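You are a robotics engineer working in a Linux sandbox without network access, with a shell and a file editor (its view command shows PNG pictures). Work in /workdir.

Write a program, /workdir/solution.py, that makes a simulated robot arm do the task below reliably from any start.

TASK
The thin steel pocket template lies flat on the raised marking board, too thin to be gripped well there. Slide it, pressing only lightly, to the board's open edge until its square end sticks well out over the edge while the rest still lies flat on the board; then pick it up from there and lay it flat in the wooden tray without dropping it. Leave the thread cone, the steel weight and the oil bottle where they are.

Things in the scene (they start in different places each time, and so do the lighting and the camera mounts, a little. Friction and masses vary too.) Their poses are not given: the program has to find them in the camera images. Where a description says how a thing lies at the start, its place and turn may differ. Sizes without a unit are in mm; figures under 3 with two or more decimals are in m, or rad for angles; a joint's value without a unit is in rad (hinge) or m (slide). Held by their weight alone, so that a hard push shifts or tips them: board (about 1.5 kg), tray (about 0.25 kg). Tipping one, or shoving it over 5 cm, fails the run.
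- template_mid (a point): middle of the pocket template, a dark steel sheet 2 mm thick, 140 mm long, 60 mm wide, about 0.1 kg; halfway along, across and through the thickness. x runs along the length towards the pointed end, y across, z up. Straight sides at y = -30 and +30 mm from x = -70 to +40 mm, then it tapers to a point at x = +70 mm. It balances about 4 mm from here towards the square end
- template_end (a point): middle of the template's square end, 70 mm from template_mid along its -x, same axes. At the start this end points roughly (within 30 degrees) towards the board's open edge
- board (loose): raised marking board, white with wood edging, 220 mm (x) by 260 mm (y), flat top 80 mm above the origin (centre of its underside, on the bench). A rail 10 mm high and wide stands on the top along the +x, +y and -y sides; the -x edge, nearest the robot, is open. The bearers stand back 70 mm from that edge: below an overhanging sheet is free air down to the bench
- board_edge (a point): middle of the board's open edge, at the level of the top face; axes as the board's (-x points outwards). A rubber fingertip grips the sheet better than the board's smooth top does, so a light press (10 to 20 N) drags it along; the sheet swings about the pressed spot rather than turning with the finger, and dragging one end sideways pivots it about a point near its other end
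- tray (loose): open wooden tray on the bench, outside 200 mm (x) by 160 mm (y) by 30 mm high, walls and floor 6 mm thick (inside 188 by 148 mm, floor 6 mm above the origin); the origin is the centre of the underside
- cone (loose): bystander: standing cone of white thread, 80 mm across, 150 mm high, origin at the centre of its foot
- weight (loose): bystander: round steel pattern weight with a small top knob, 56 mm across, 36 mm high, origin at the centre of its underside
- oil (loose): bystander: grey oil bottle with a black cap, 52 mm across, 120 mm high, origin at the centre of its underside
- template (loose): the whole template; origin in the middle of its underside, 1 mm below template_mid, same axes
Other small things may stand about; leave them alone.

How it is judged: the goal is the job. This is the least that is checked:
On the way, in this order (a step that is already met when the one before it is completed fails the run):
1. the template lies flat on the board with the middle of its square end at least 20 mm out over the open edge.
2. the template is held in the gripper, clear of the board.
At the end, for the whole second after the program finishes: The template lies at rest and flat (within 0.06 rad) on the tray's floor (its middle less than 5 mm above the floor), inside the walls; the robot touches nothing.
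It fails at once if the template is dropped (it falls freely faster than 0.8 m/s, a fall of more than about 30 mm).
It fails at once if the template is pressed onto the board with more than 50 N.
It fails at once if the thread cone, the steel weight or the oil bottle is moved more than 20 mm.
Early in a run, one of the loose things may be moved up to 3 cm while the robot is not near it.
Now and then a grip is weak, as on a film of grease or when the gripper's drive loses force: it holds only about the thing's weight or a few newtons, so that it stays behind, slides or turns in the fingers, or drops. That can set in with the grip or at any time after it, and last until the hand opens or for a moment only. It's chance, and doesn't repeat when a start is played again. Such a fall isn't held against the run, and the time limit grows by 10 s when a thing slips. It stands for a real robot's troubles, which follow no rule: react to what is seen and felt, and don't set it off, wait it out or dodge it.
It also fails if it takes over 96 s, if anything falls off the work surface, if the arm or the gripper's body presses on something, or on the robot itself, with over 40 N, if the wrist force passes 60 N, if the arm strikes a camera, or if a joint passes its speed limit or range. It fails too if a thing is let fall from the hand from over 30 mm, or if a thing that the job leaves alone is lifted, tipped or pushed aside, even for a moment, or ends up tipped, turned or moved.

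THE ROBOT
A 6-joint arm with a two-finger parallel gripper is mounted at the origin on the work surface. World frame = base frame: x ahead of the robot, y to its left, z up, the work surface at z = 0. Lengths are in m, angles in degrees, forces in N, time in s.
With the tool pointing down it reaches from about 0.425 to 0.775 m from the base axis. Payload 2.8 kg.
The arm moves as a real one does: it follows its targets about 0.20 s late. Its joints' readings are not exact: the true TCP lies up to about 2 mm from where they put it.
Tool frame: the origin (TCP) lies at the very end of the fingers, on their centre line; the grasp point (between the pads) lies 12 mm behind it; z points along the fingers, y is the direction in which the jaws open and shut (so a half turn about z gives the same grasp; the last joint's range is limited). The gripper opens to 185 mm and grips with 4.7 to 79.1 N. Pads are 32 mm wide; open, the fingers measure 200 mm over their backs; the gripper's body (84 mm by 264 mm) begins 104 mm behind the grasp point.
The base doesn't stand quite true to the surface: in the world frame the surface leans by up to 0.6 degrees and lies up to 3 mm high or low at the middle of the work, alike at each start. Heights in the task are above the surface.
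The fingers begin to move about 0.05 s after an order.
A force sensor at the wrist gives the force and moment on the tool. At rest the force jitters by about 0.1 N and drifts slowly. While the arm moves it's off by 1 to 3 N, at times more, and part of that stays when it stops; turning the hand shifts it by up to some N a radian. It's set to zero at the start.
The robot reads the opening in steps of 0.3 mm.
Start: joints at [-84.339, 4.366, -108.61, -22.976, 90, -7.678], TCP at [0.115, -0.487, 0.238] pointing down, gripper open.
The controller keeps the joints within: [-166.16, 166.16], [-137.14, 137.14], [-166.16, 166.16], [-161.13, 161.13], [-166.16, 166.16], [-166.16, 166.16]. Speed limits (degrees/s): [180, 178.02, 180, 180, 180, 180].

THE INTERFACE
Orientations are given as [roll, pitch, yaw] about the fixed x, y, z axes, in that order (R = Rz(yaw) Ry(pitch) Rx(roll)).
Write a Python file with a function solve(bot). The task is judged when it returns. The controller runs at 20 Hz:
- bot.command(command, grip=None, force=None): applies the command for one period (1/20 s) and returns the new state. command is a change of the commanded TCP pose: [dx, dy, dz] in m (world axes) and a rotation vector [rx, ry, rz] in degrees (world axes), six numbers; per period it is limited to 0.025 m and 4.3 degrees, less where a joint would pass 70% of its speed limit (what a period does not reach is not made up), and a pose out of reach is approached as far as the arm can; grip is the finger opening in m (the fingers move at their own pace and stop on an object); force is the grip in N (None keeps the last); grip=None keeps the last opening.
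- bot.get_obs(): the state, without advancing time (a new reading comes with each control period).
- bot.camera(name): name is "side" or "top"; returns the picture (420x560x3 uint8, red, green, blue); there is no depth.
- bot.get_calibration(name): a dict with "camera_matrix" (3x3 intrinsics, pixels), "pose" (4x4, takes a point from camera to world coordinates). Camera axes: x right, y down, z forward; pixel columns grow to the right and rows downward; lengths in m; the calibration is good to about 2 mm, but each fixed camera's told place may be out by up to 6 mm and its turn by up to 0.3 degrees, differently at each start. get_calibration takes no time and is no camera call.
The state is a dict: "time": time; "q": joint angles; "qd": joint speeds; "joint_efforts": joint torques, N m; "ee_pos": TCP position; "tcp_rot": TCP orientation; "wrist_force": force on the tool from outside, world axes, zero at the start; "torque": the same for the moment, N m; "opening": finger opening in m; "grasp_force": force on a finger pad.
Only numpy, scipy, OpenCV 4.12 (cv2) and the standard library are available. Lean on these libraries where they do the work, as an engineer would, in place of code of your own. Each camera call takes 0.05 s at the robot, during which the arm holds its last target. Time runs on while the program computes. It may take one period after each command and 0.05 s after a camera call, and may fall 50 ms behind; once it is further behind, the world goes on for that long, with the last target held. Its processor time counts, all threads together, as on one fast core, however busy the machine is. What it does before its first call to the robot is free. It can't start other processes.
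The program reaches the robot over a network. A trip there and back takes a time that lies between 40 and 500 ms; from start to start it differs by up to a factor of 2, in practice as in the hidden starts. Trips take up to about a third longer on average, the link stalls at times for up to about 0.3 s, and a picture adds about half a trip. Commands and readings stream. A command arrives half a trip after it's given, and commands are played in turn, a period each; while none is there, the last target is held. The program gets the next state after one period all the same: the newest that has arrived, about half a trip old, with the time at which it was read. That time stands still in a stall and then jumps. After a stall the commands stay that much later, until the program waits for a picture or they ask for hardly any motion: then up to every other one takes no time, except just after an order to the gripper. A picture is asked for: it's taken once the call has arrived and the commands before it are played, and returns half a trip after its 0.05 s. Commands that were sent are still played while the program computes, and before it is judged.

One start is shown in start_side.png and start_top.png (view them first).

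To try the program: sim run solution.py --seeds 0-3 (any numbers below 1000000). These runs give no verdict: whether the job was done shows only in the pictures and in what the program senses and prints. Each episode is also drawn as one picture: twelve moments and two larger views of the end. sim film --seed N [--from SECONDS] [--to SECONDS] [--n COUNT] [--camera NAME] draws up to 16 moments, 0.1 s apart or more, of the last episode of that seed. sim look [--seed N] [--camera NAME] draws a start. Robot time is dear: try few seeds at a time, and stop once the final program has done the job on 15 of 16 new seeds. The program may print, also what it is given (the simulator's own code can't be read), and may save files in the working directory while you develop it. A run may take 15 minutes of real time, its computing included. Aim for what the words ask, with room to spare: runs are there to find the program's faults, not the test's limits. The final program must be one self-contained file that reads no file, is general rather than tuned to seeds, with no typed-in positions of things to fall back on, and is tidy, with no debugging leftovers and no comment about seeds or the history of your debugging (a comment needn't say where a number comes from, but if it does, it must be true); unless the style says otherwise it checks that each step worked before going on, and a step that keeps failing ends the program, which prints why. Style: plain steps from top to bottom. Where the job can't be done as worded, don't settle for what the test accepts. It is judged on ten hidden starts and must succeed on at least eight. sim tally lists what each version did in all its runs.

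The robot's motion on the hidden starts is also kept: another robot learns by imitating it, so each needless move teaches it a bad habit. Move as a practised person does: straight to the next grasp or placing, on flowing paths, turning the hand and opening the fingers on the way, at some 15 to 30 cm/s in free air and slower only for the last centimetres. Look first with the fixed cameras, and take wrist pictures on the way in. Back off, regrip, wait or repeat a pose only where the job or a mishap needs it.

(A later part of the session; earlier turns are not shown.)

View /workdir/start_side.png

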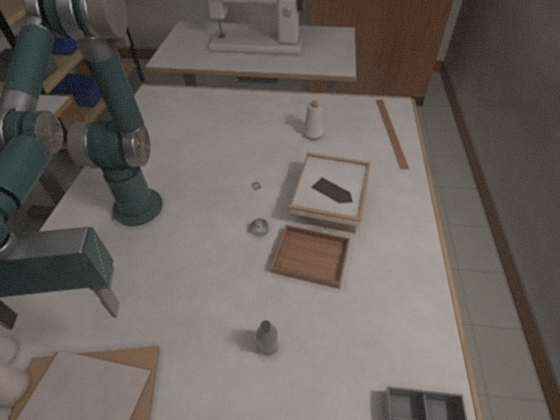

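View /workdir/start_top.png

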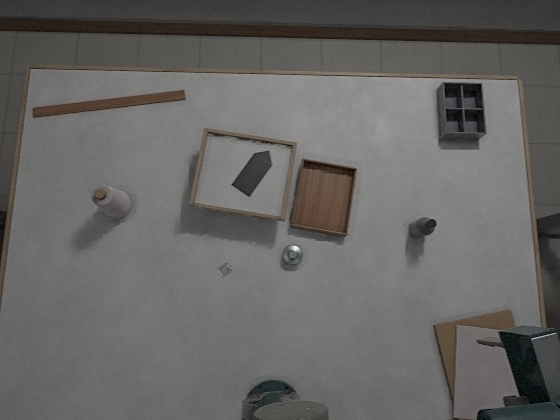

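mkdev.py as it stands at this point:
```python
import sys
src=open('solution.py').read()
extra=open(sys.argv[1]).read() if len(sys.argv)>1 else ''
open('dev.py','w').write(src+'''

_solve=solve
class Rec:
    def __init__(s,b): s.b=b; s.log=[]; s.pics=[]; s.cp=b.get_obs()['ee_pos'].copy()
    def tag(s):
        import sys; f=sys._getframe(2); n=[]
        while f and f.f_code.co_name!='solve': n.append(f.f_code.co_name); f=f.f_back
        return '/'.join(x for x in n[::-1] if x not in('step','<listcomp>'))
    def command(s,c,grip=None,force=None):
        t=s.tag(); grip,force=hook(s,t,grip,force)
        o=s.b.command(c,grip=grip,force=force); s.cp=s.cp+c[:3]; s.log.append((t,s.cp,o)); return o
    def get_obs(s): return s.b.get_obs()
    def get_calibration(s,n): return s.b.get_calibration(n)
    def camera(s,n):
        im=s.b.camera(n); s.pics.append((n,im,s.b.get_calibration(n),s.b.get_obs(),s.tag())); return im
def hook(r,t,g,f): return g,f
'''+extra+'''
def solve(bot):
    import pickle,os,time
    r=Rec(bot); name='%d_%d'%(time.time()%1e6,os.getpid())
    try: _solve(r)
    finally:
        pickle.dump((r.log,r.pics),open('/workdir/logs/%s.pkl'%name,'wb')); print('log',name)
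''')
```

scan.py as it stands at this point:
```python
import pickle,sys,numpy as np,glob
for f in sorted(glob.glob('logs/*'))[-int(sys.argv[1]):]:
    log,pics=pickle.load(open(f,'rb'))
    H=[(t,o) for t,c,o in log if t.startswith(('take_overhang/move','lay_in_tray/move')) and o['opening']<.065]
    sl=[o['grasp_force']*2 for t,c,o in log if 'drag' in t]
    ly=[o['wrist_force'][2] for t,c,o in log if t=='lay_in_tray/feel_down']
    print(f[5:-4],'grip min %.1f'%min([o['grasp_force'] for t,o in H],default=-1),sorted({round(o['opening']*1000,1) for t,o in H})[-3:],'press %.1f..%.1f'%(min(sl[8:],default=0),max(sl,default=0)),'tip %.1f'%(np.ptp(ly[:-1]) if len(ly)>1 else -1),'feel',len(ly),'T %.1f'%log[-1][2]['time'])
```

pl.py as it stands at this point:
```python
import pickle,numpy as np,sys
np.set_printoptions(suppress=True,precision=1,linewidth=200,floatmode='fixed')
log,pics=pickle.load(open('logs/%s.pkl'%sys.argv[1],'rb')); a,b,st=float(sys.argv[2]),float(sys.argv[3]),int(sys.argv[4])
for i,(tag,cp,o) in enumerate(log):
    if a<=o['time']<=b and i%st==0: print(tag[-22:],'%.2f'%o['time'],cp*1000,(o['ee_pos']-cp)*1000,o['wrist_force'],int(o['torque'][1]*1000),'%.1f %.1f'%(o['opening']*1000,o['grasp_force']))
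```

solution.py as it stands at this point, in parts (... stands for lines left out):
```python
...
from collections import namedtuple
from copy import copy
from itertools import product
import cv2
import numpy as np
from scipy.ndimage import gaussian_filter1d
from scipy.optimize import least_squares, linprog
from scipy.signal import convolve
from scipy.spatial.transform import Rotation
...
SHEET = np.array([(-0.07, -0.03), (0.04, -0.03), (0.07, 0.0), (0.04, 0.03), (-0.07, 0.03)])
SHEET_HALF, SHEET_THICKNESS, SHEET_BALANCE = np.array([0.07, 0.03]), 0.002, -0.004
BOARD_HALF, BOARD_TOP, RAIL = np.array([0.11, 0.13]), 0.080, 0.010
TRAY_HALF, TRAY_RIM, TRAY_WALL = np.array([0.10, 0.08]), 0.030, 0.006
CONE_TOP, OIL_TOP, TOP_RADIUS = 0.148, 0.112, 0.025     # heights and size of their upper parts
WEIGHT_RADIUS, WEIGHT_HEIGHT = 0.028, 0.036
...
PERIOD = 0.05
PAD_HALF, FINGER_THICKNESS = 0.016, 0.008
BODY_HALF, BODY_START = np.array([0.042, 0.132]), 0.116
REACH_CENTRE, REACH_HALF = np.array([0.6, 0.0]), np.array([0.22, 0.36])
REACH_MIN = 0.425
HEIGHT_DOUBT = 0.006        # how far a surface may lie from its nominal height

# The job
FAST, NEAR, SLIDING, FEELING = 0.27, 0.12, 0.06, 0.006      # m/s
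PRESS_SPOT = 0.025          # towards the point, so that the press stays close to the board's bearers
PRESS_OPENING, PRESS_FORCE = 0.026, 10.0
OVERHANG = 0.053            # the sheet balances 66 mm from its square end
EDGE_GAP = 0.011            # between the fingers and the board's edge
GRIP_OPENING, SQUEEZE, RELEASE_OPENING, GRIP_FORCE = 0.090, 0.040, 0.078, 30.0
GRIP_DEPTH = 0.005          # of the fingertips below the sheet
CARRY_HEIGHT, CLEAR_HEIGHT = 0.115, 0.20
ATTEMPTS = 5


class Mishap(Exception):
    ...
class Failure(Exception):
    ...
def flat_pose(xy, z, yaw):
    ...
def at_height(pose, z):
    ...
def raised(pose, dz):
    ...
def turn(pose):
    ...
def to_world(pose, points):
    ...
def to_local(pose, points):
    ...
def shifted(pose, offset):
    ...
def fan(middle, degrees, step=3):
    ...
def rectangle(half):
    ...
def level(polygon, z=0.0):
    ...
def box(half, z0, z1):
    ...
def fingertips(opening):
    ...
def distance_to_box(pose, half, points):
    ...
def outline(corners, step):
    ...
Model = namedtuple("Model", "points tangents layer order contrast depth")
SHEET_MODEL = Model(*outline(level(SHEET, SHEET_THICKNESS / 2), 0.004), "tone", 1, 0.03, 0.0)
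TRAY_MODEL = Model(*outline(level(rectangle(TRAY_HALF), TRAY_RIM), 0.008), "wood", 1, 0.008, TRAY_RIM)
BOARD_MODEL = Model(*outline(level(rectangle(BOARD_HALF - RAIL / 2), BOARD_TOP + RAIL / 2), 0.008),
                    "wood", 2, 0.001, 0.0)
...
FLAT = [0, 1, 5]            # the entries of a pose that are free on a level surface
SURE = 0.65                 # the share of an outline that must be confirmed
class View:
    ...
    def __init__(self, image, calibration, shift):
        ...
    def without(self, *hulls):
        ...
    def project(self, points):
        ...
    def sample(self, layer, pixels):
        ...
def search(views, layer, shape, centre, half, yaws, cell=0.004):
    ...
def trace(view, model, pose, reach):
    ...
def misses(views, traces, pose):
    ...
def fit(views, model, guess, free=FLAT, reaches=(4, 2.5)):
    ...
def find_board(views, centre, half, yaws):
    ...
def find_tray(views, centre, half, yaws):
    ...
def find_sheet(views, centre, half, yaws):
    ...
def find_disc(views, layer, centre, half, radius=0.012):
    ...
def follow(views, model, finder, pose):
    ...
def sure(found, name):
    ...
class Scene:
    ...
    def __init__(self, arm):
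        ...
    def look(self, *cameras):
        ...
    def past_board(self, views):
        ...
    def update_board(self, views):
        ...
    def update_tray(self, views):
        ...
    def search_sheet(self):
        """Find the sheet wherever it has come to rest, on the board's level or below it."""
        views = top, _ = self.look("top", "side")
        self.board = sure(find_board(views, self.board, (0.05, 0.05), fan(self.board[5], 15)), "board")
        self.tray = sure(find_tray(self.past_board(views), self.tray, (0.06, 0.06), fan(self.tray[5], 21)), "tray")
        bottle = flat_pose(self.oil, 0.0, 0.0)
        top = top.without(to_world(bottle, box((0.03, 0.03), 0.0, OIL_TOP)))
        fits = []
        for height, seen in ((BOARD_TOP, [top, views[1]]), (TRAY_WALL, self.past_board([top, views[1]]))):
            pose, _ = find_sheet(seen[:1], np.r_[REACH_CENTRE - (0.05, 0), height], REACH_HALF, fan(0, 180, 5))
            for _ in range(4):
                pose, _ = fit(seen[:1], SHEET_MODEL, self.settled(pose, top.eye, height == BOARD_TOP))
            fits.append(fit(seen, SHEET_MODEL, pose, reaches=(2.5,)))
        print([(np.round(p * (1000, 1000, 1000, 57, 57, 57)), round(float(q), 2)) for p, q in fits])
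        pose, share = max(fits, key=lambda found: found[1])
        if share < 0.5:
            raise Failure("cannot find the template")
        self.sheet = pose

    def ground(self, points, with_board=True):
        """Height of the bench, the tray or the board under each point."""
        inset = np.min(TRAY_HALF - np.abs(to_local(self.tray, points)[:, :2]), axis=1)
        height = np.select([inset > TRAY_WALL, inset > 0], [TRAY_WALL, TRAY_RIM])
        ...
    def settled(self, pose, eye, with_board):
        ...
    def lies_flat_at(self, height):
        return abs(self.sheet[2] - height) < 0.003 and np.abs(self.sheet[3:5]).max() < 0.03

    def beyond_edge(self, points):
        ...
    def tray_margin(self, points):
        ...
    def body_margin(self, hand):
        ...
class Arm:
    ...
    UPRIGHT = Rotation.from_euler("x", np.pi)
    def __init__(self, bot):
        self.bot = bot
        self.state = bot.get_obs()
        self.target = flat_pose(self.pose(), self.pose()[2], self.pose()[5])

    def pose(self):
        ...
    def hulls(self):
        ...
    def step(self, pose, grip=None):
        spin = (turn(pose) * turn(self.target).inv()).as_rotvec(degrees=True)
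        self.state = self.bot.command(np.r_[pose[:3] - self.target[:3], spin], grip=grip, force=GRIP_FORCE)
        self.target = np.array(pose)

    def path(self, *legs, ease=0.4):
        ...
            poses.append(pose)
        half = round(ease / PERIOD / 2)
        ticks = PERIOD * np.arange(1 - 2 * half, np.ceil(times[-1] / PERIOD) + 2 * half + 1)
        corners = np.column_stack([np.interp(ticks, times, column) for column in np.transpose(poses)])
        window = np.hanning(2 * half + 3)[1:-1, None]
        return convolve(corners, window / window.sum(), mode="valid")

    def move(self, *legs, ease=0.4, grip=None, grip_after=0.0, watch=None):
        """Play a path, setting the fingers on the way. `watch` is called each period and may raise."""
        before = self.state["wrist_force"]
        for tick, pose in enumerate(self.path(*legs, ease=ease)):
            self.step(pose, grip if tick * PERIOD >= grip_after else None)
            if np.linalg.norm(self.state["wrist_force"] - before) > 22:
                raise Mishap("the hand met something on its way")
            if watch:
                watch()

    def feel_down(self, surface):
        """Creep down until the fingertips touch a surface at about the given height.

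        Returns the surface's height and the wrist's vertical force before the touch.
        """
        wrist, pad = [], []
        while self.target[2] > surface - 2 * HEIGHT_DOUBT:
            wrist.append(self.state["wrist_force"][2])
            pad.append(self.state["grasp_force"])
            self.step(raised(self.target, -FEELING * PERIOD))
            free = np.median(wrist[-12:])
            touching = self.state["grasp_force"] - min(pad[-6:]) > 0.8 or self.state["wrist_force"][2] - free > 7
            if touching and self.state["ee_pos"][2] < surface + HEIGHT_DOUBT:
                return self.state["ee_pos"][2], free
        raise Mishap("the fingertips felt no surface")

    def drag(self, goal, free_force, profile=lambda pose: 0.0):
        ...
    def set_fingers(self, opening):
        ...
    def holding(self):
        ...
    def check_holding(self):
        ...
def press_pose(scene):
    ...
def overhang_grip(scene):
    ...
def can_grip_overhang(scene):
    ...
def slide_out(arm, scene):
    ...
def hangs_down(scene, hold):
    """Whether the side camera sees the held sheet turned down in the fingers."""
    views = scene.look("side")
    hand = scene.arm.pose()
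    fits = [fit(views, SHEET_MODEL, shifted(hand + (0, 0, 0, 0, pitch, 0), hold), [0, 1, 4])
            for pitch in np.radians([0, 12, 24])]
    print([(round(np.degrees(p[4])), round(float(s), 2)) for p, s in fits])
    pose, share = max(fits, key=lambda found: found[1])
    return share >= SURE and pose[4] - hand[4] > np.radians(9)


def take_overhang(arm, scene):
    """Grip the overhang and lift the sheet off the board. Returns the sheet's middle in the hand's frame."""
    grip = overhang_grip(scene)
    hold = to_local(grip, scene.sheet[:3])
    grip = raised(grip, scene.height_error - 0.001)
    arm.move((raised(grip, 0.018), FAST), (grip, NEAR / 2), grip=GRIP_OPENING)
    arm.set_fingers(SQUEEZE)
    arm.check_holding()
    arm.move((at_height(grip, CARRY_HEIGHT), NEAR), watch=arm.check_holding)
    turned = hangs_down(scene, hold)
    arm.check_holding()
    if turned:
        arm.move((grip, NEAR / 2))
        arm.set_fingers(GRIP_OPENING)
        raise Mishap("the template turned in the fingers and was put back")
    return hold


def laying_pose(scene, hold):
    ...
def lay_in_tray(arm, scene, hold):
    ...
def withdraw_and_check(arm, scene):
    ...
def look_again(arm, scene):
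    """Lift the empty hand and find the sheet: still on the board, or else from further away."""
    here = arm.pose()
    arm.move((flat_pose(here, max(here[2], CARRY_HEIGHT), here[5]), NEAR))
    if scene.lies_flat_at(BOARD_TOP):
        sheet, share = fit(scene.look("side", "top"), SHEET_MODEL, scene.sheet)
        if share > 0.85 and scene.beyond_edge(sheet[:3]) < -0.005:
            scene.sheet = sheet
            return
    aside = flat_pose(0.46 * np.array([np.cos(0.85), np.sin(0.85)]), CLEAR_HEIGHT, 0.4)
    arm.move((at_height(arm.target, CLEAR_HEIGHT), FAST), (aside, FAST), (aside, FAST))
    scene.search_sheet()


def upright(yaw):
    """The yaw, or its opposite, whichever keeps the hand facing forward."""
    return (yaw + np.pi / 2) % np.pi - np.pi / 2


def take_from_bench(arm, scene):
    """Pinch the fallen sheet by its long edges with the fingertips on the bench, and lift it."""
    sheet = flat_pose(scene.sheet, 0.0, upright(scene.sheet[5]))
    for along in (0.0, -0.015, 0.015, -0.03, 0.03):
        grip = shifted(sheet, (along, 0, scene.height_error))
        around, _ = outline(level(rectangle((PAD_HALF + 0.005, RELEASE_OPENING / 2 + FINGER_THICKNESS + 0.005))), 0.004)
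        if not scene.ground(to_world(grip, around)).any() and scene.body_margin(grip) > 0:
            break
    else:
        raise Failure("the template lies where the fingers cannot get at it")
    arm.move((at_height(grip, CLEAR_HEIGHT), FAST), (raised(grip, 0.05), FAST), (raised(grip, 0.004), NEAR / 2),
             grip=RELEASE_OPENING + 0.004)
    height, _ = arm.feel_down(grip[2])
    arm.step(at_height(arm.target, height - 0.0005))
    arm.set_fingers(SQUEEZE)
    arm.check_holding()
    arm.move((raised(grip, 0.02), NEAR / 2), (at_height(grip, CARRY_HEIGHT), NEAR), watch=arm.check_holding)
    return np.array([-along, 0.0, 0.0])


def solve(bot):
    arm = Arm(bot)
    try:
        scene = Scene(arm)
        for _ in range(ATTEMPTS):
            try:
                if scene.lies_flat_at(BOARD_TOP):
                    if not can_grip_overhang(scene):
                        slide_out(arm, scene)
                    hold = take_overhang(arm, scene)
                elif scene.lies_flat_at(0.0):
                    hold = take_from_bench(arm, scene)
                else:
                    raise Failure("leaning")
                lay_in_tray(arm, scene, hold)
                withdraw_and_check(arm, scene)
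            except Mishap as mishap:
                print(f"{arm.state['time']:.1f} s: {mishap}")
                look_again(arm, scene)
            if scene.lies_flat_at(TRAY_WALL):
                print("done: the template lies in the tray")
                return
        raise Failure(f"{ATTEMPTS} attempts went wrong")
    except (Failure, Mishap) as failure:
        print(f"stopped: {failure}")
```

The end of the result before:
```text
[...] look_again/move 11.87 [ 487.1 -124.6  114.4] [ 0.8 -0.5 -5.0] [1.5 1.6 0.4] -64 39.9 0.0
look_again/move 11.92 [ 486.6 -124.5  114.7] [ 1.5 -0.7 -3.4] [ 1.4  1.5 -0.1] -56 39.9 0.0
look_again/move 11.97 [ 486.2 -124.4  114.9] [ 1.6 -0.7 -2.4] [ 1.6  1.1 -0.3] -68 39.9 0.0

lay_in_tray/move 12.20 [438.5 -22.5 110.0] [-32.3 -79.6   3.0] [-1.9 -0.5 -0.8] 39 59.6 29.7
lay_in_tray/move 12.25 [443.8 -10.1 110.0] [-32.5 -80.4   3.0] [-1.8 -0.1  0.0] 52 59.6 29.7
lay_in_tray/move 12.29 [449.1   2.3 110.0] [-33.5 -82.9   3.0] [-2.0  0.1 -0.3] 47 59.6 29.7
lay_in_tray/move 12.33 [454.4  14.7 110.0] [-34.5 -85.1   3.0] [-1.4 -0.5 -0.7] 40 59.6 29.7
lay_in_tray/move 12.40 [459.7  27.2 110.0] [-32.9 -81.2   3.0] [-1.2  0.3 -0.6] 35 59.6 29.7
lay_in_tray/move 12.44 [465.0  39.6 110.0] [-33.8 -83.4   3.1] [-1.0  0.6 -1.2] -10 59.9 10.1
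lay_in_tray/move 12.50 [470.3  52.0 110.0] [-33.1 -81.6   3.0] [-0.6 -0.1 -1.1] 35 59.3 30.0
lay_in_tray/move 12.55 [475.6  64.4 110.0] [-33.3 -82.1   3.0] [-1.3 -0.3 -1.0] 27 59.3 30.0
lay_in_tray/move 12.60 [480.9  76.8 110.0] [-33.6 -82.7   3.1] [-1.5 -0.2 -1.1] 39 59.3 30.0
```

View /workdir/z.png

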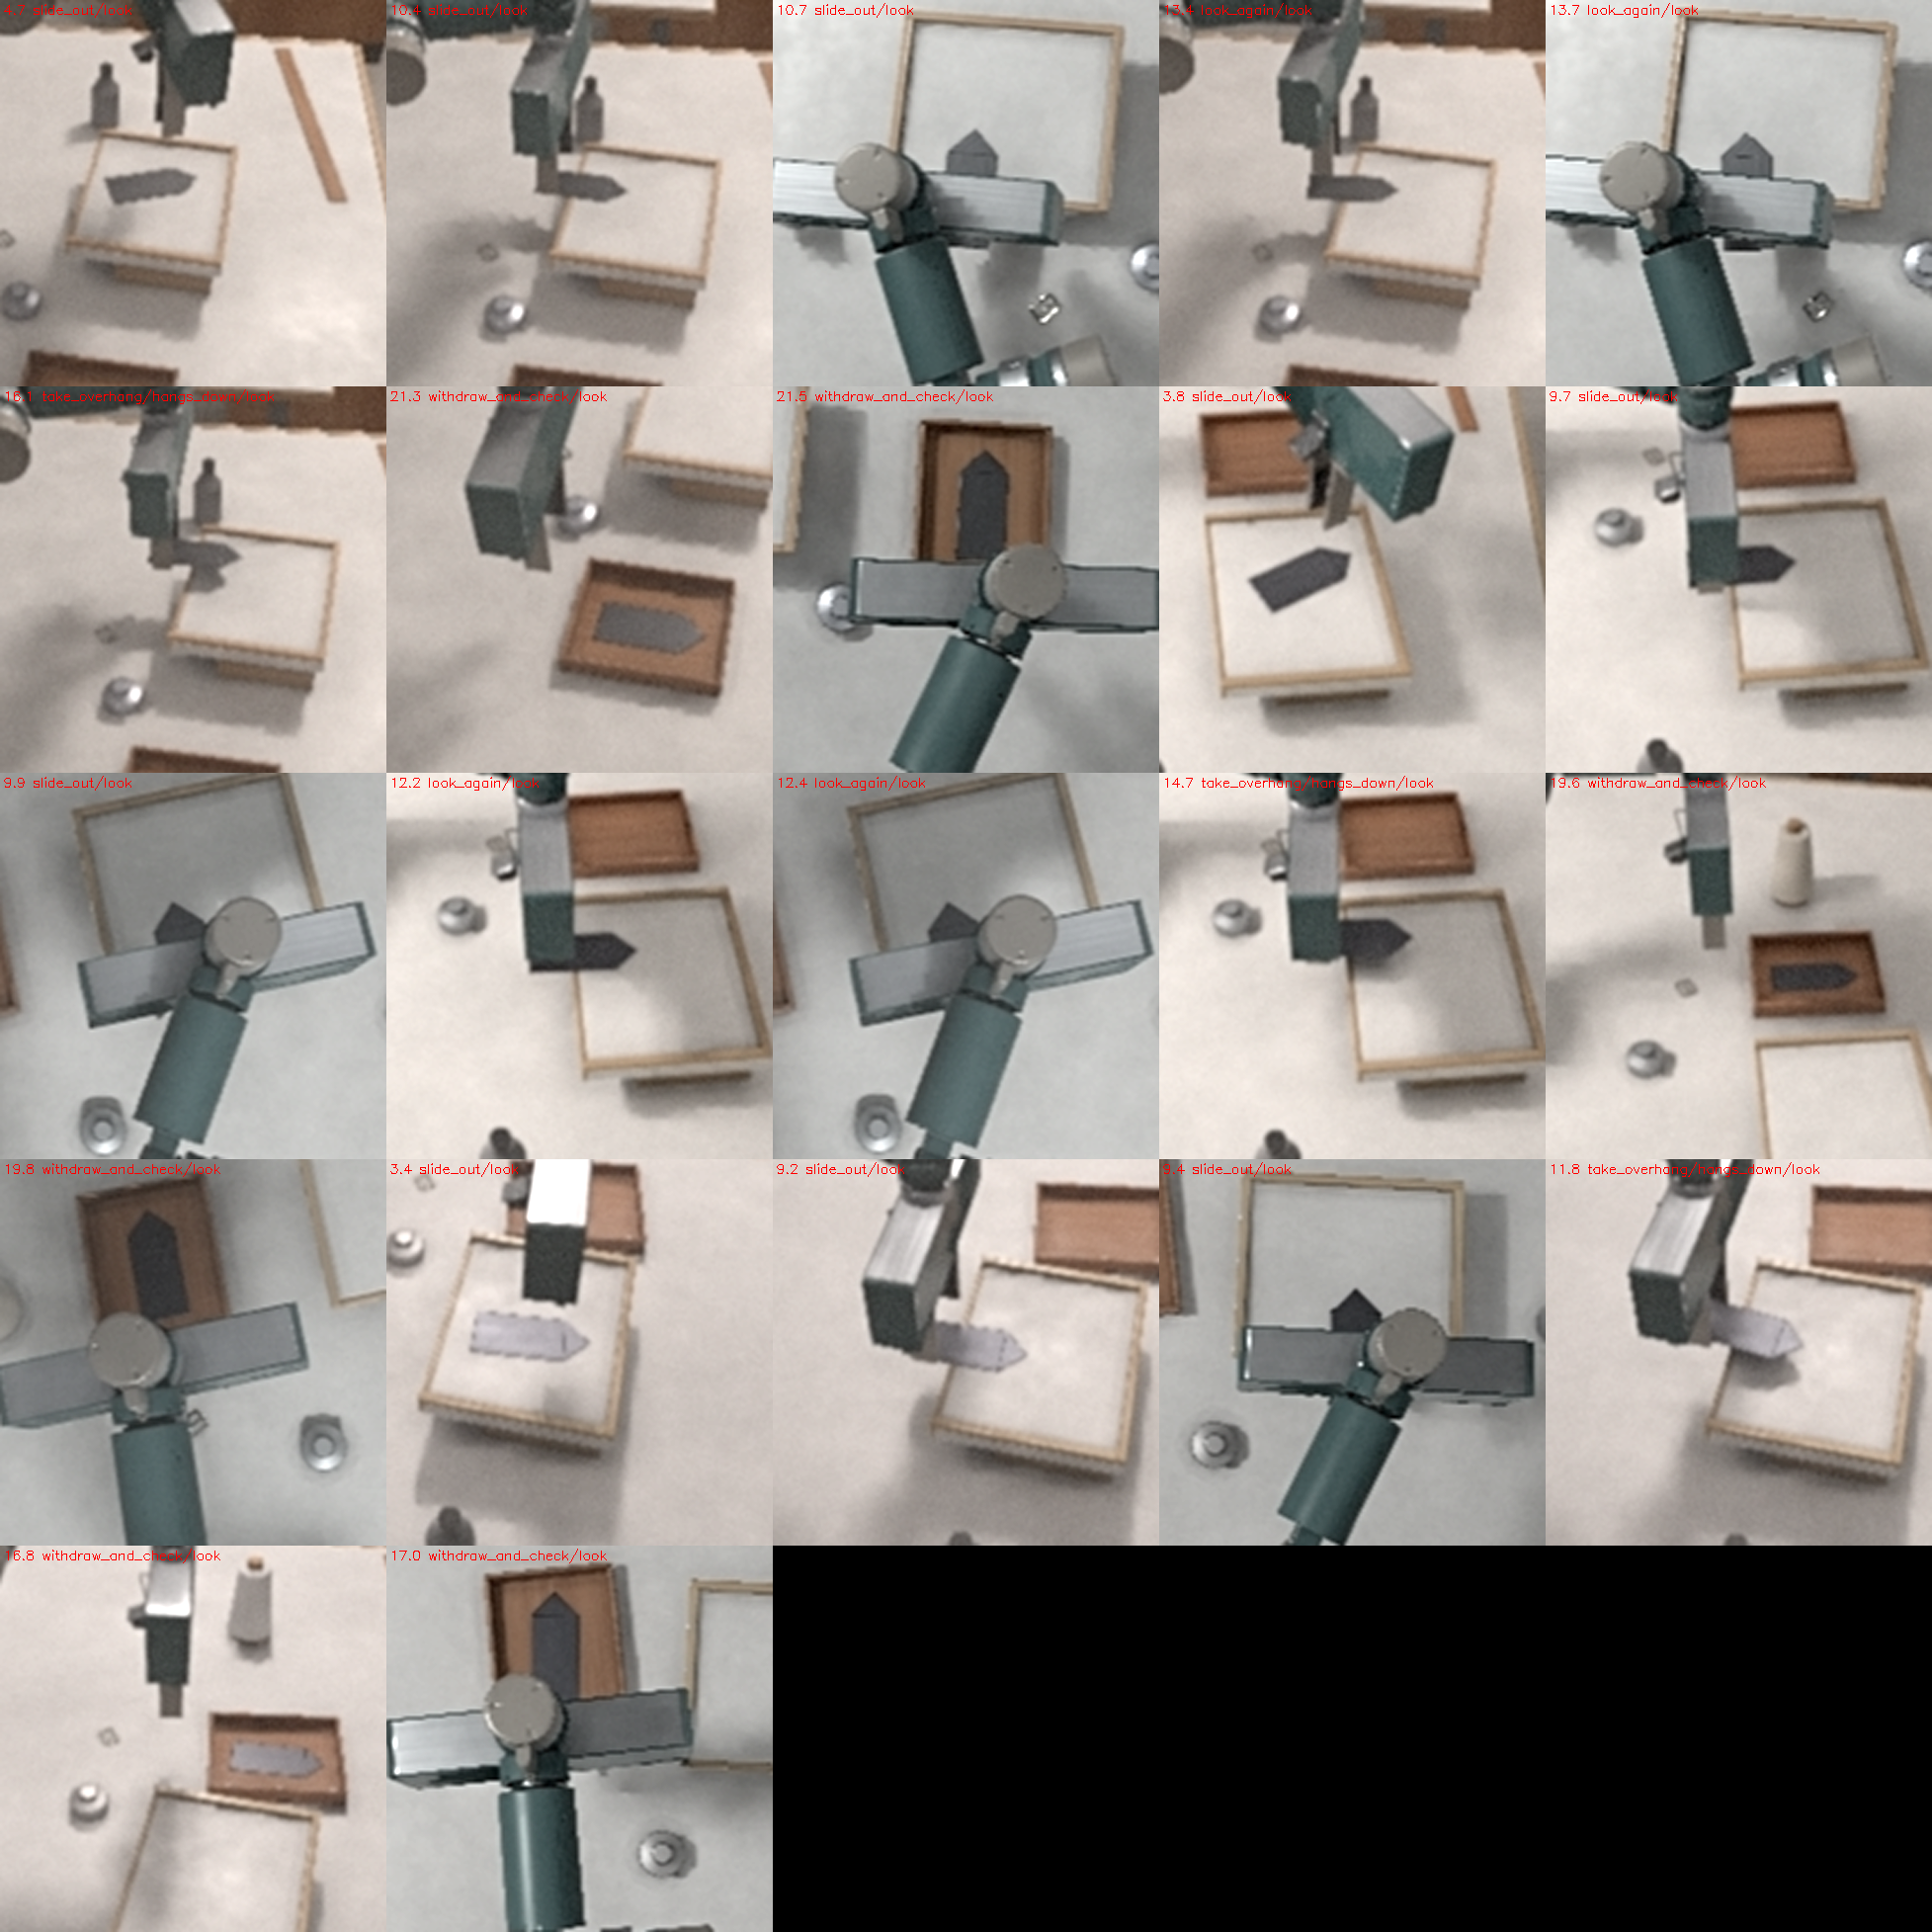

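```bash
cd /workdir; cat > drop.py <<'E'
import os,random
_st={'n':0,'k':random.SystemRandom().randint(LO,HI),'done':0}
def hook(r,t,g,f):
    if t=='lay_in_tray/move' and not _st['done']:
        _st['n']+=1
        if _st['n']==_st['k']: _st['done']=1; print('forced drop at tick',_st['k']); return .064,f
    elif 0<_st['done']<6:
        _st['done']+=1
        if _st['done']==4: return .04,f
    return g,f
E
sed 's/LO,HI/10,26/' drop.py > d1.py; python3 mkdev.py d1.py; sim run dev.py --seeds 43-50 | grep -v -e printed
```

```text
seed 43: ran (19.19 s, 0.29 s of it while the program computed)
  peaks (forces smoothed over 0.04 s; joint_speed as a share of its limit): {'wrist_N': 13.99, 'joint_speed': 0.27}
    the square end sticks out 53 mm
    [(2, 1.0), (2, 1.0), (-10, 0.24)]
    forced drop at tick 16
    13.6 s: the template is not between the fingers
    [(array([520.,  52.,  87., -13.,  -1.,   2.]), 0.98), (array([567.,   6.,   0.,   0.,   0.,  -1.]), 0.5)]
    stopped: leaning
    log 215144_1664
seed 44: stopped at 23.49 s: the force at the wrist passed 60 N (23.49 s, 0.29 s of it while the program computed)
  peaks (forces smoothed over 0.04 s; joint_speed as a share of its limit): {'wrist_N': 61.04, 'joint_speed': 0.38}
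    the square end sticks out 49 mm
    [(-13, 0.65), (1, 0.7), (40, 0.4)]
    forced drop at tick 10
    14.2 s: the template is not between the fingers
    [(array([455.,  63.,   0.,   0.,   0.,   8.]), 1.0), (array([455.,  63.,   0.,   0.,   0.,   8.]), 1.0)]
    log 215144_1666
seed 45: ran (24.15 s, 0.27 s of it while the program computed)
  peaks (forces smoothed over 0.04 s; joint_speed as a share of its limit): {'wrist_N': 50.13, 'joint_speed': 0.53}
    the square end sticks out 56 mm
    [(1, 0.83), (1, 0.78), (20, 0.5)]
    forced drop at tick 10
    13.7 s: the template is not between the fingers
    [(array([371.,  57.,   0.,   0.,   0.,   1.]), 1.0), (array([371.,  57.,   0.,   0.,   0.,   1.]), 1.0)]
    22.6 s: the template is not between the fingers
    stopped: the hand met something on its way
    log 215144_1665
seed 46: ran (32.97 s, 0.27 s of it while the program computed)
  peaks (forces smoothed over 0.04 s; joint_speed as a share of its limit): {'wrist_N': 16.75, 'joint_speed': 0.25}
    the square end sticks out 54 mm
    [(4, 1.0), (3, 1.0), (36, 0.5)]
    forced drop at tick 11
    13.2 s: the template is not between the fingers
    [(array([586.,  53.,  80.,   0.,   0.,   3.]), 1.0), (array([704., 269.,   0.,   0.,   0., 179.]), 0.0)]
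    the square end sticks out 55 mm
    [(2, 1.0), (2, 1.0), (28, 0.43)]
    19 mm from the nearest wall
    done: the template lies in the tray
    log 215144_1668
seed 47: ran (35.04 s, 0.24 s of it while the program computed)
  peaks (forces smoothed over 0.04 s; joint_speed as a share of its limit): {'wrist_N': 14.73, 'joint_speed': 0.27}
    the square end sticks out 52 mm
    [(4, 1.0), (3, 1.0), (34, 0.33)]
    forced drop at tick 13
    13.8 s: the template is not between the fingers
    [(array([584., 149.,  80.,   0.,   0.,  -6.]), 0.99), (array([634.,  57.,   0.,   0.,   0., 174.]), 0.63)]
    the square end sticks out 53 mm
    [(3, 1.0), (3, 0.96), (35, 0.34)]
    20 mm from the nearest wall
    done: the template lies in the tray
    log 215157_4169
seed 48: ran (19.87 s, 0.26 s of it while the program computed)
  peaks (forces smoothed over 0.04 s; joint_speed as a share of its limit): {'wrist_N': 13.88, 'joint_speed': 0.23}
    the square end sticks out 49 mm
    [(2, 1.0), (2, 1.0), (26, 0.35)]
    forced drop at tick 14
    13.9 s: the template is not between the fingers
    [(array([ 579., -115.,    6.,    0.,    0.,   44.]), 0.94), (array([ 579., -115.,    6.,    0.,    0.,   44.]), 0.94)]
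    done: the template lies in the tray
    log 215158_4256
seed 49: ran (19.51 s, 0.27 s of it while the program computed)
  peaks (forces smoothed over 0.04 s; joint_speed as a share of its limit): {'wrist_N': 14.77, 'joint_speed': 0.26}
    the square end sticks out 53 mm
    [(1, 1.0), (1, 1.0), (35, 0.28)]
    forced drop at tick 18
    13.9 s: the template is not between the fingers
    [(array([569.,   9.,   0.,   0.,   0.,   7.]), 1.0), (array([569.,   9.,   0.,   0.,   0.,   7.]), 1.0)]
    stopped: the template lies where the fingers cannot get at it
    log 215159_4296
seed 50: ran (24.8 s, 0.25 s of it while the program computed)
  peaks (forces smoothed over 0.04 s; joint_speed as a share of its limit): {'wrist_N': 34.25, 'joint_speed': 0.27}
    the square end sticks out 53 mm
    [(2, 1.0), (1, 1.0), (32, 0.33)]
    forced drop at tick 20
    13.7 s: the template is not between the fingers
    [(array([581.,  10.,   0.,   0.,   0.,  24.]), 0.99), (array([581.,  11.,   0.,   0.,   0.,  24.]), 0.99)]
    23.0 s: the template is not between the fingers
    stopped: the hand met something on its way
    log 215163_4911
seed 43 drawn, picture: /workdir/pics/film_51_43.png
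seed 44 drawn, picture: /workdir/pics/film_51_44.png
seed 45 drawn, picture: /workdir/pics/film_51_45.png
seed 46 drawn, picture: /workdir/pics/film_51_46.png
seed 47 drawn, picture: /workdir/pics/film_51_47.png
seed 48 drawn, picture: /workdir/pics/film_51_48.png
seed 49 drawn, picture: /workdir/pics/film_51_49.png
seed 50 drawn, picture: /workdir/pics/film_51_50.png
8 run
```

```bash
cd /workdir; python3 pl.py 215144_1666 21.3 24 2; echo; python3 pl.py 215163_4911 21.3 24 2; cat > pq.py <<'E'
import pickle,numpy as np,sys,cv2
ims=[]
for nm in sys.argv[1:]:
  log,pics=pickle.load(open('logs/%s.pkl'%nm,'rb'))
  for n,im,c,o,t in [p for p in pics if 'search' in p[4]]:
    T=np.linalg.inv(c['pose']);p=c['camera_matrix']@(T[:3,:3]@np.array([.54,0,.03])+T[:3,3]);u,v=(p[:2]/p[2]).astype(int)
    x=cv2.convertScaleAbs(cv2.resize(cv2.getRectSubPix(im[:,:,::-1].copy(),(190,170),(float(u),float(v))),None,fx=2.5,fy=2.5,interpolation=cv2.INTER_CUBIC),alpha=1.4)
    cv2.putText(x,'%s %.1f'%(nm,o['time']),(3,14),0,.5,(0,0,255)); ims.append(x)
while len(ims)%4: ims.append(ims[0]*0)
cv2.imwrite('z.png',np.vstack([np.hstack(ims[i:i+4]) for i in range(0,len(ims),4)]))
E
python3 pq.py 215144_1664 215144_1666 215144_1665 215158_4256 215159_4296 215163_4911
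```

View /workdir/z.png

```text
take_from_bench/move 21.37 [455.2  62.9  29.5] [ 1.5 -0.6 63.1] [-2.3 -0.8  0.0] -11 82.1 0.0
take_from_bench/move 21.44 [455.2  62.9  23.5] [ 0.7 -0.7 52.0] [-2.3 -0.2 -0.4] -14 82.1 0.0
take_from_bench/move 21.57 [455.2  62.9  17.5] [-0.4 -0.7 36.5] [-2.7 -0.1 -1.0] -9 82.1 0.0
take_from_bench/move 21.68 [455.2  62.9  11.8] [-0.3 -0.7 32.7] [-2.3  0.3 -0.0] -3 82.1 0.0
take_from_bench/move 21.77 [455.2  62.9   7.5] [ 0.1 -0.7 30.1] [-2.1  0.2  0.4] -17 82.1 0.0
take_from_bench/move 21.88 [455.2  62.9   5.5] [ 0.3 -0.8 25.9] [-2.3 -0.8  0.2] -1 82.1 0.0
take_from_bench/move 21.98 [455.2  62.9   5.1] [ 0.7 -0.7 20.2] [-2.5 -0.4  0.2] -18 82.1 0.0
e_from_bench/feel_down 22.04 [455.2  62.9   4.8] [ 0.6 -0.7 16.1] [-2.5 -0.7  0.1] -9 82.1 0.0
e_from_bench/feel_down 22.18 [455.2  62.9   4.2] [-0.0 -0.7  8.2] [-2.1 -0.3  0.1] -15 82.1 0.0
e_from_bench/feel_down 22.28 [455.2  62.9   3.6] [-0.2 -0.7  4.9] [-2.4 -0.2 -0.3] -8 82.1 0.0
e_from_bench/feel_down 22.32 [455.2  62.9   3.0] [-0.3 -0.7  4.8] [-2.4 -0.6 -0.5] -11 82.1 0.0
e_from_bench/feel_down 22.32 [455.2  62.9   2.4] [-0.3 -0.7  5.4] [-2.4 -0.6 -0.5] -11 82.1 0.0
e_from_bench/feel_down 22.57 [455.2  62.9   1.8] [ 0.3 -0.8  3.8] [-2.3 -0.3 -0.0] -8 82.1 0.0
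e_from_bench/feel_down 22.68 [455.2  62.9   1.2] [ 0.2 -0.7  3.7] [-2.3 -0.5  0.1] 2 82.1 0.0
e_from_bench/feel_down 22.77 [455.2  62.9   0.6] [ 0.2 -0.7  4.0] [-2.3 -0.5  0.0] -2 82.1 0.0
e_from_bench/feel_down 22.88 [455.2  62.9   0.0] [ 0.2 -0.7  4.1] [-2.3 -0.3  0.0] -11 82.1 0.0
e_from_bench/feel_down 22.98 [455.2  62.9  -0.6] [ 0.2 -0.7  4.1] [-2.4 -0.5  0.1] -3 82.1 0.0
e_from_bench/feel_down 23.07 [455.2  62.9  -1.2] [ 0.1 -0.7  4.0] [-2.2 -0.7  0.2] -3 82.1 0.0
e_from_bench/feel_down 23.18 [455.2  62.9  -1.8] [ 0.1 -0.8  4.0] [-3.0 -0.3  1.9] 139 82.1 1.4
from_bench/set_fingers 23.27 [455.2  62.9   1.8] [ 0.1 -0.7  0.4] [-14.9  -0.9  21.5] 3344 82.1 10.7
from_bench/set_fingers 23.37 [455.2  62.9   1.8] [ 0.2 -0.7  0.4] [-25.3  -1.7  38.1] 6054 82.1 19.0

take_from_bench/move 21.30 [580.8  10.5   5.4] [ 0.2 -0.3  8.6] [ 3.4 -2.6 -0.4] -136 82.1 0.0
e_from_bench/feel_down 21.39 [580.8  10.5   5.1] [-0.1 -0.4  4.9] [ 3.3 -2.4 -0.4] -161 82.1 0.0
e_from_bench/feel_down 21.50 [580.8  10.5   4.5] [-0.1 -0.4  3.0] [ 3.2 -2.9  0.2] -152 82.1 0.0
e_from_bench/feel_down 21.60 [580.8  10.5   3.9] [ 0.1 -0.4  2.8] [ 3.0 -2.9  0.1] -139 82.1 0.0
e_from_bench/feel_down 21.70 [580.8  10.5   3.3] [ 0.3 -0.4  2.9] [ 3.1 -2.8 -0.1] -146 82.1 0.0
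e_from_bench/feel_down 21.80 [580.8  10.5   2.7] [ 0.2 -0.4  2.8] [ 3.0 -3.0  0.1] -150 82.1 0.0
e_from_bench/feel_down 21.91 [580.8  10.5   2.1] [ 0.2 -0.4  2.6] [ 2.9 -2.7  0.3] -149 82.1 0.0
e_from_bench/feel_down 21.98 [580.8  10.5   1.5] [ 0.1 -0.4  2.7] [ 3.2 -2.9  0.3] -146 82.1 0.0
e_from_bench/feel_down 22.10 [580.8  10.5   0.9] [ 0.1 -0.4  2.5] [ 3.2 -2.9  0.2] -149 82.1 0.0
e_from_bench/feel_down 22.18 [580.8  10.5   0.3] [ 0.1 -0.4  2.7] [ 3.0 -3.0  0.0] -148 82.1 0.0
e_from_bench/feel_down 22.30 [580.8  10.5  -0.3] [ 0.1 -0.4  2.5] [ 3.1 -2.9  0.1] -146 82.1 0.0
e_from_bench/feel_down 22.40 [580.8  10.5  -0.9] [ 0.1 -0.4  2.5] [-0.1 -2.4  6.1] 757 82.1 3.4
from_bench/set_fingers 22.50 [580.8  10.5   1.1] [ 0.1 -0.4  0.5] [-8.8 -3.0 16.8] 3143 82.1 8.4
from_bench/set_fingers 22.60 [580.8  10.5   1.1] [ 0.1 -0.4  0.4] [-13.4  -2.9  24.4] 4403 82.1 12.1
from_bench/set_fingers 22.70 [580.8  10.5   1.1] [ 0.3 -0.3  0.5] [1.4 0.9 8.5] 466 70.5 4.2
from_bench/set_fingers 22.78 [580.8  10.5   1.1] [ 0.5 -0.4  0.7] [ 1.6 -2.6 13.1] 360 57.4 44.0
from_bench/set_fingers 22.91 [580.8  10.5   1.1] [ 2.3 -0.7  2.4] [ 1.6  0.6 27.7] 674 42.4 13.9
from_bench/set_fingers 23.00 [580.8  10.5   1.1] [ 2.3 -0.6  2.4] [ 1.3  1.3 27.5] 684 40.6 13.7
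look_again/move 23.10 [580.8  10.5   1.8] [ 2.3 -0.6  1.8] [ 0.9  1.7 27.8] 784 40.2 13.9
look_again/move 23.21 [580.9  10.5   5.5] [ 2.2 -0.6 -1.9] [ 1.0  1.3 27.6] 736 40.2 13.8
look_again/move 23.30 [581.1  10.4  13.7] [  2.1  -0.6 -10.2] [ 2.8  1.1 22.5] 250 40.2 11.3
look_again/move 23.41 [581.3  10.4  25.1] [  0.5  -0.5 -21.4] [ 4.6 -3.3  5.7] -363 39.9 2.7
```

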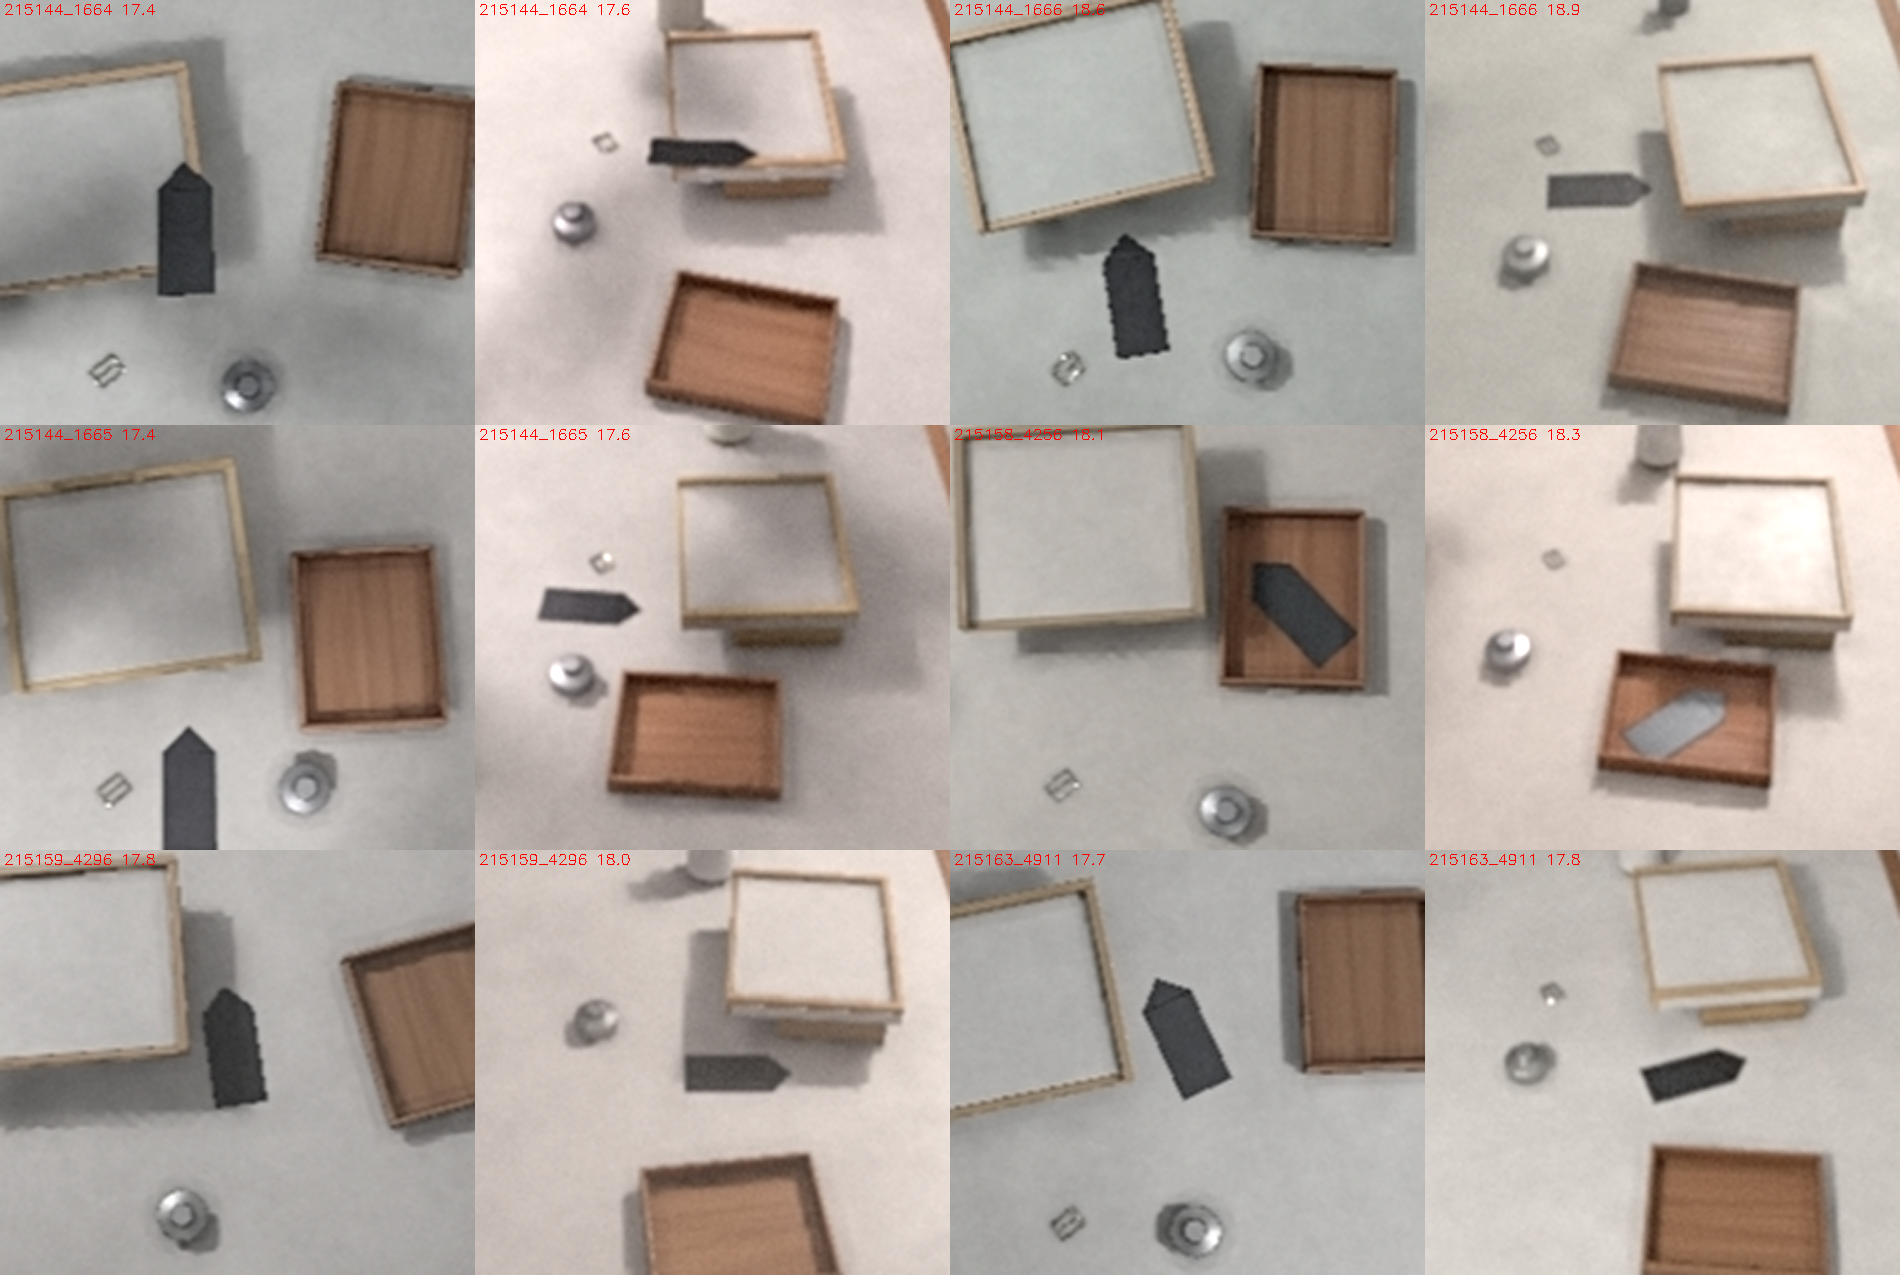

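```bash
cd /workdir; python3 - <<'E'
s=open('solution.py').read()
def rep(a,b):
    global s
    assert s.count(a)==1,(s.count(a),a)
    s=s.replace(a,b)
rep("GRIP_OPENING, SQUEEZE, RELEASE_OPENING, GRIP_FORCE = 0.090, 0.040, 0.078, 30.0","GRIP_OPENING, SQUEEZE, RELEASE_OPENING = 0.090, 0.040, 0.078\nGRIP_FORCE, PINCH_FORCE = 30.0, 12.0")
rep("force=GRIP_FORCE)","force=self.force)")
rep("        self.state = bot.get_obs()\n        self.target","        self.state = bot.get_obs()\n        self.force = GRIP_FORCE\n        self.target")
rep("def feel_down(self, surface):","def feel_down(self, surface, speed=FEELING, doubt=HEIGHT_DOUBT):")
rep('''        wrist, pad = [], []
        while self.target[2] > surface - 2 * HEIGHT_DOUBT:
''','''        wrist, pad, last_news = [], [], None
        while self.target[2] > surface - 2 * doubt:
''')
rep('''            self.step(raised(self.target, -FEELING * PERIOD))
''','''            stalled, last_news = self.state["time"] == last_news, self.state["time"]
            self.step(raised(self.target, 0.0 if stalled else -speed * PERIOD))
''')
rep("< surface + HEIGHT_DOUBT:","< surface + doubt:")
rep('''        self.sheet = pose

    def ground''','''        self.sheet = pose
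        top = self.past_board([top])[0].without(to_world(pose, box(SHEET_HALF + 0.004, 0.0, 0.0)))
        self.weight = find_disc([top], "steel", np.r_[pose[:2], WEIGHT_HEIGHT / 2], (0.2, 0.2), WEIGHT_RADIUS)
        print("weight", self.weight)

    def ground''')
a=s.index("def take_from_bench"); b=s.index("def solve")
s=s[:a]+'''def drag_flat(arm, scene):
    """Drag a sheet that leans on a rail or a wall downhill, until it comes off and lies flat."""
    sheet, on_board = scene.sheet, scene.sheet[2] > BOARD_TOP / 2
    downhill = to_world(sheet, (0, 0, 1)) - sheet[:3]
    downhill = np.r_[downhill[:2] / np.linalg.norm(downhill[:2]), 0, 0, 0, 0]
    spot = to_local(sheet, sheet[:3] + downhill[:3]) * (0.035, 0.014, 0) + (0.015, 0, SHEET_THICKNESS)
    tips = level(rectangle((PAD_HALF, FINGER_THICKNESS))) + spot
    distances, heights = [], []
    for distance in np.arange(0, 0.12, 0.004):
        moved = sheet + distance * downhill
        moved = scene.settled(moved, raised(moved, 1.0)[:3], on_board)
        if distances and is_level(moved):
            break
        distances.append(distance)
        heights.append(to_world(moved, tips)[:, 2].max())
    else:
        raise Failure("the template leans where it cannot be dragged flat")
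    press = flat_pose(to_world(sheet, spot), heights[0], upright(sheet[5]))
    goal = press + (distance + 0.01) * downhill
    around = np.vstack([to_world(pose, outline(level(rectangle((0.02, 0.012))), 0.004)[0]) for pose in (press, goal)])
    if scene.ground(around).max() > press[2] + TRAY_RIM / 2 or scene.body_margin(goal) < 0:
        raise Failure("the template leans where the fingers cannot get at it")

    arm.move((at_height(press, CLEAR_HEIGHT), FAST), (raised(press, 0.05), FAST), (raised(press, 0.008), NEAR / 2),
             grip=0.0)
    height, free_force = arm.feel_down(press[2], doubt=0.012, speed=0.004)
    arm.step(at_height(arm.target, height - 0.001))
    arm.drag(goal, free_force, lambda pose: np.interp((pose - press) @ downhill, distances, heights) - heights[0])


def take_from_bench(arm, scene):
    """Pinch the fallen sheet by its long edges with the fingertips on the bench, and lift it.

    Returns the sheet's middle in the hand's frame.
    """
    sheet = scene.sheet
    around, _ = outline(level(rectangle((PAD_HALF + 0.004, RELEASE_OPENING / 2 + FINGER_THICKNESS + 0.004))), 0.004)
    for along in (0.0, -0.015, 0.015, -0.03, 0.025, -0.04, -0.05, -0.058):
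        grip = flat_pose(to_world(sheet, (along, 0, 0)), scene.height_error, upright(sheet[5]))
        points = to_world(grip, around)
        off_weight = np.linalg.norm(points[:, :2] - scene.weight[:2], axis=1).min() > WEIGHT_RADIUS + 0.004
        if off_weight and not scene.ground(points).any() and scene.body_margin(grip) > 0:
            break
    else:
        raise Failure("the template lies where the fingers cannot get at it")
    arm.move((at_height(grip, CLEAR_HEIGHT), FAST), (raised(grip, 0.05), FAST), (raised(grip, 0.0025), NEAR / 2),
             grip=RELEASE_OPENING)
    height, _ = arm.feel_down(grip[2], speed=0.002)     # the bench is much harder than the board
    arm.force = PINCH_FORCE                             # a hard or quick pinch rides up over the sheet
    for opening in np.linspace(RELEASE_OPENING, 2 * SHEET_HALF[1] - 0.004, 20):
        arm.step(at_height(arm.target, height - 0.0006), opening)
    arm.move((raised(grip, 0.004), FEELING * 3), grip=SQUEEZE)
    away = grip - scene.board
    crowded = distance_to_box(scene.board, BOARD_HALF, to_world(sheet, SHEET_MODEL.points)).min() < 0.01
    lift = grip + np.r_[0.03 * crowded * away[:2] / np.linalg.norm(away[:2]), 0, 0, 0, 0]
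    arm.move((raised(lift, 0.04), NEAR / 2), (at_height(lift, CARRY_HEIGHT), NEAR), watch=arm.check_holding)
    return to_local(grip, sheet[:3]) * (1, 0, 0)


'''+s[b:]
rep('''                    raise Failure("leaning")
''','''                    drag_flat(arm, scene)
                    raise Mishap("dragged")
''')
rep("np.abs(self.sheet[3:5]).max() < 0.03","is_level(self.sheet)")
rep("def fan(",'''def is_level(pose):
    return np.abs(pose[3:5]).max() < 0.03


def fan(''')
rep("    arm.set_fingers(SQUEEZE)\n","    arm.force = GRIP_FORCE\n    arm.set_fingers(SQUEEZE)\n")
rep("np.radians(9)","np.radians(12)")
rep('''    arm.move((flat_pose(here, max(here[2], CARRY_HEIGHT), here[5]), NEAR))''','''    arm.move((flat_pose(here, max(here[2], CARRY_HEIGHT), here[5]), NEAR), limit=np.inf)''')
rep("grip_after=0.0, watch=None):","grip_after=0.0, watch=None, limit=22.0):")
rep("- before) > 22:","- before) > limit:")
open('solution.py','w').write(s)
E
for p in "44 10" "50 20" "43 16" "49 18"; do set -- $p; sed "s/LO,HI/$2,$2/" drop.py > d1.py; python3 mkdev.py d1.py; cp dev.py dev_$1.py; sim run dev_$1.py --seeds $1 | grep -v -e printed ; done
```

```text
seed 44: ran (33.59 s, 0.25 s of it while the program computed)
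  peaks (forces smoothed over 0.04 s; joint_speed as a share of its limit): {'wrist_N': 22.5, 'joint_speed': 0.38}
    the square end sticks out 49 mm
    [(-14, 0.63), (1, 0.7), (40, 0.38)]
    forced drop at tick 10
    14.2 s: the template is not between the fingers
    [(array([455.,  63.,   0.,   0.,   0.,   8.]), 1.0), (array([455.,  63.,   0.,   0.,   0.,   8.]), 1.0)]
    weight [ 0.3705085  -0.08118557  0.018     ]
    22 mm from the nearest wall
    done: the template lies in the tray
    log 215273_13356
seed 44 drawn, picture: /workdir/pics/film_52_44.png
1 run
seed 50: ran (32.63 s, 0.27 s of it while the program computed)
  peaks (forces smoothed over 0.04 s; joint_speed as a share of its limit): {'wrist_N': 14.73, 'joint_speed': 0.27}
    the square end sticks out 53 mm
    [(2, 1.0), (1, 1.0), (32, 0.33)]
    forced drop at tick 20
    13.7 s: the template is not between the fingers
    [(array([581.,  11.,   0.,   0.,   0.,  24.]), 0.99), (array([581.,  10.,   0.,   0.,   0.,  24.]), 0.99)]
    weight [0.38074981 0.00651574 0.018     ]
    23 mm from the nearest wall
    done: the template lies in the tray
    log 215294_14888
seed 50 drawn, picture: /workdir/pics/film_53_50.png
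1 run
seed 43: ran (55.31 s, 0.61 s of it while the program computed)
  peaks (forces smoothed over 0.04 s; joint_speed as a share of its limit): {'wrist_N': 13.99, 'joint_speed': 0.27}
    the square end sticks out 53 mm
    12.2 s: the template is not between the fingers
    [(2, 1.0), (1, 1.0), (32, 0.27)]
    forced drop at tick 16
    16.4 s: the template is not between the fingers
    [(array([520.,  53.,  87., -12.,  -2.,   1.]), 0.99), (array([ 458.,   58.,    0.,    0.,    0., -132.]), 0.06)]
    weight [ 0.36756946 -0.02690084  0.018     ]
    27.0 s: dragged
    [(array([519.,  59.,  86., -11.,  -1.,   7.]), 1.0), (array([465.,  56.,   0.,   0.,   0.,   5.]), 0.15)]
    weight [ 0.36682919 -0.02454565  0.018     ]
    36.1 s: dragged
    [(array([517.,  70.,  80.,   0.,   0.,   7.]), 0.87), (array([448.,  67.,   0.,   0.,   0., -62.]), 0.06)]
    weight [ 0.36874993 -0.02576633  0.018     ]
    the square end sticks out 54 mm
    [(3, 0.91), (-2, 0.7), (-11, 0.32)]
    20 mm from the nearest wall
    done: the template lies in the tray
    log 215316_16374
seed 43 drawn, picture: /workdir/pics/film_54_43.png
1 run
seed 49: ran (32.86 s, 0.25 s of it while the program computed)
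  peaks (forces smoothed over 0.04 s; joint_speed as a share of its limit): {'wrist_N': 21.46, 'joint_speed': 0.31}
    the square end sticks out 53 mm
    [(1, 1.0), (1, 1.0), (35, 0.28)]
    forced drop at tick 18
    13.9 s: the template is not between the fingers
    [(array([569.,   9.,   0.,   0.,   0.,   7.]), 1.0), (array([569.,   9.,   0.,   0.,   0.,   7.]), 1.0)]
    weight [0.36876724 0.05271875 0.018     ]
    23 mm from the nearest wall
    done: the template lies in the tray
    log 215352_18874
seed 49 drawn, picture: /workdir/pics/film_55_49.png
1 run
```

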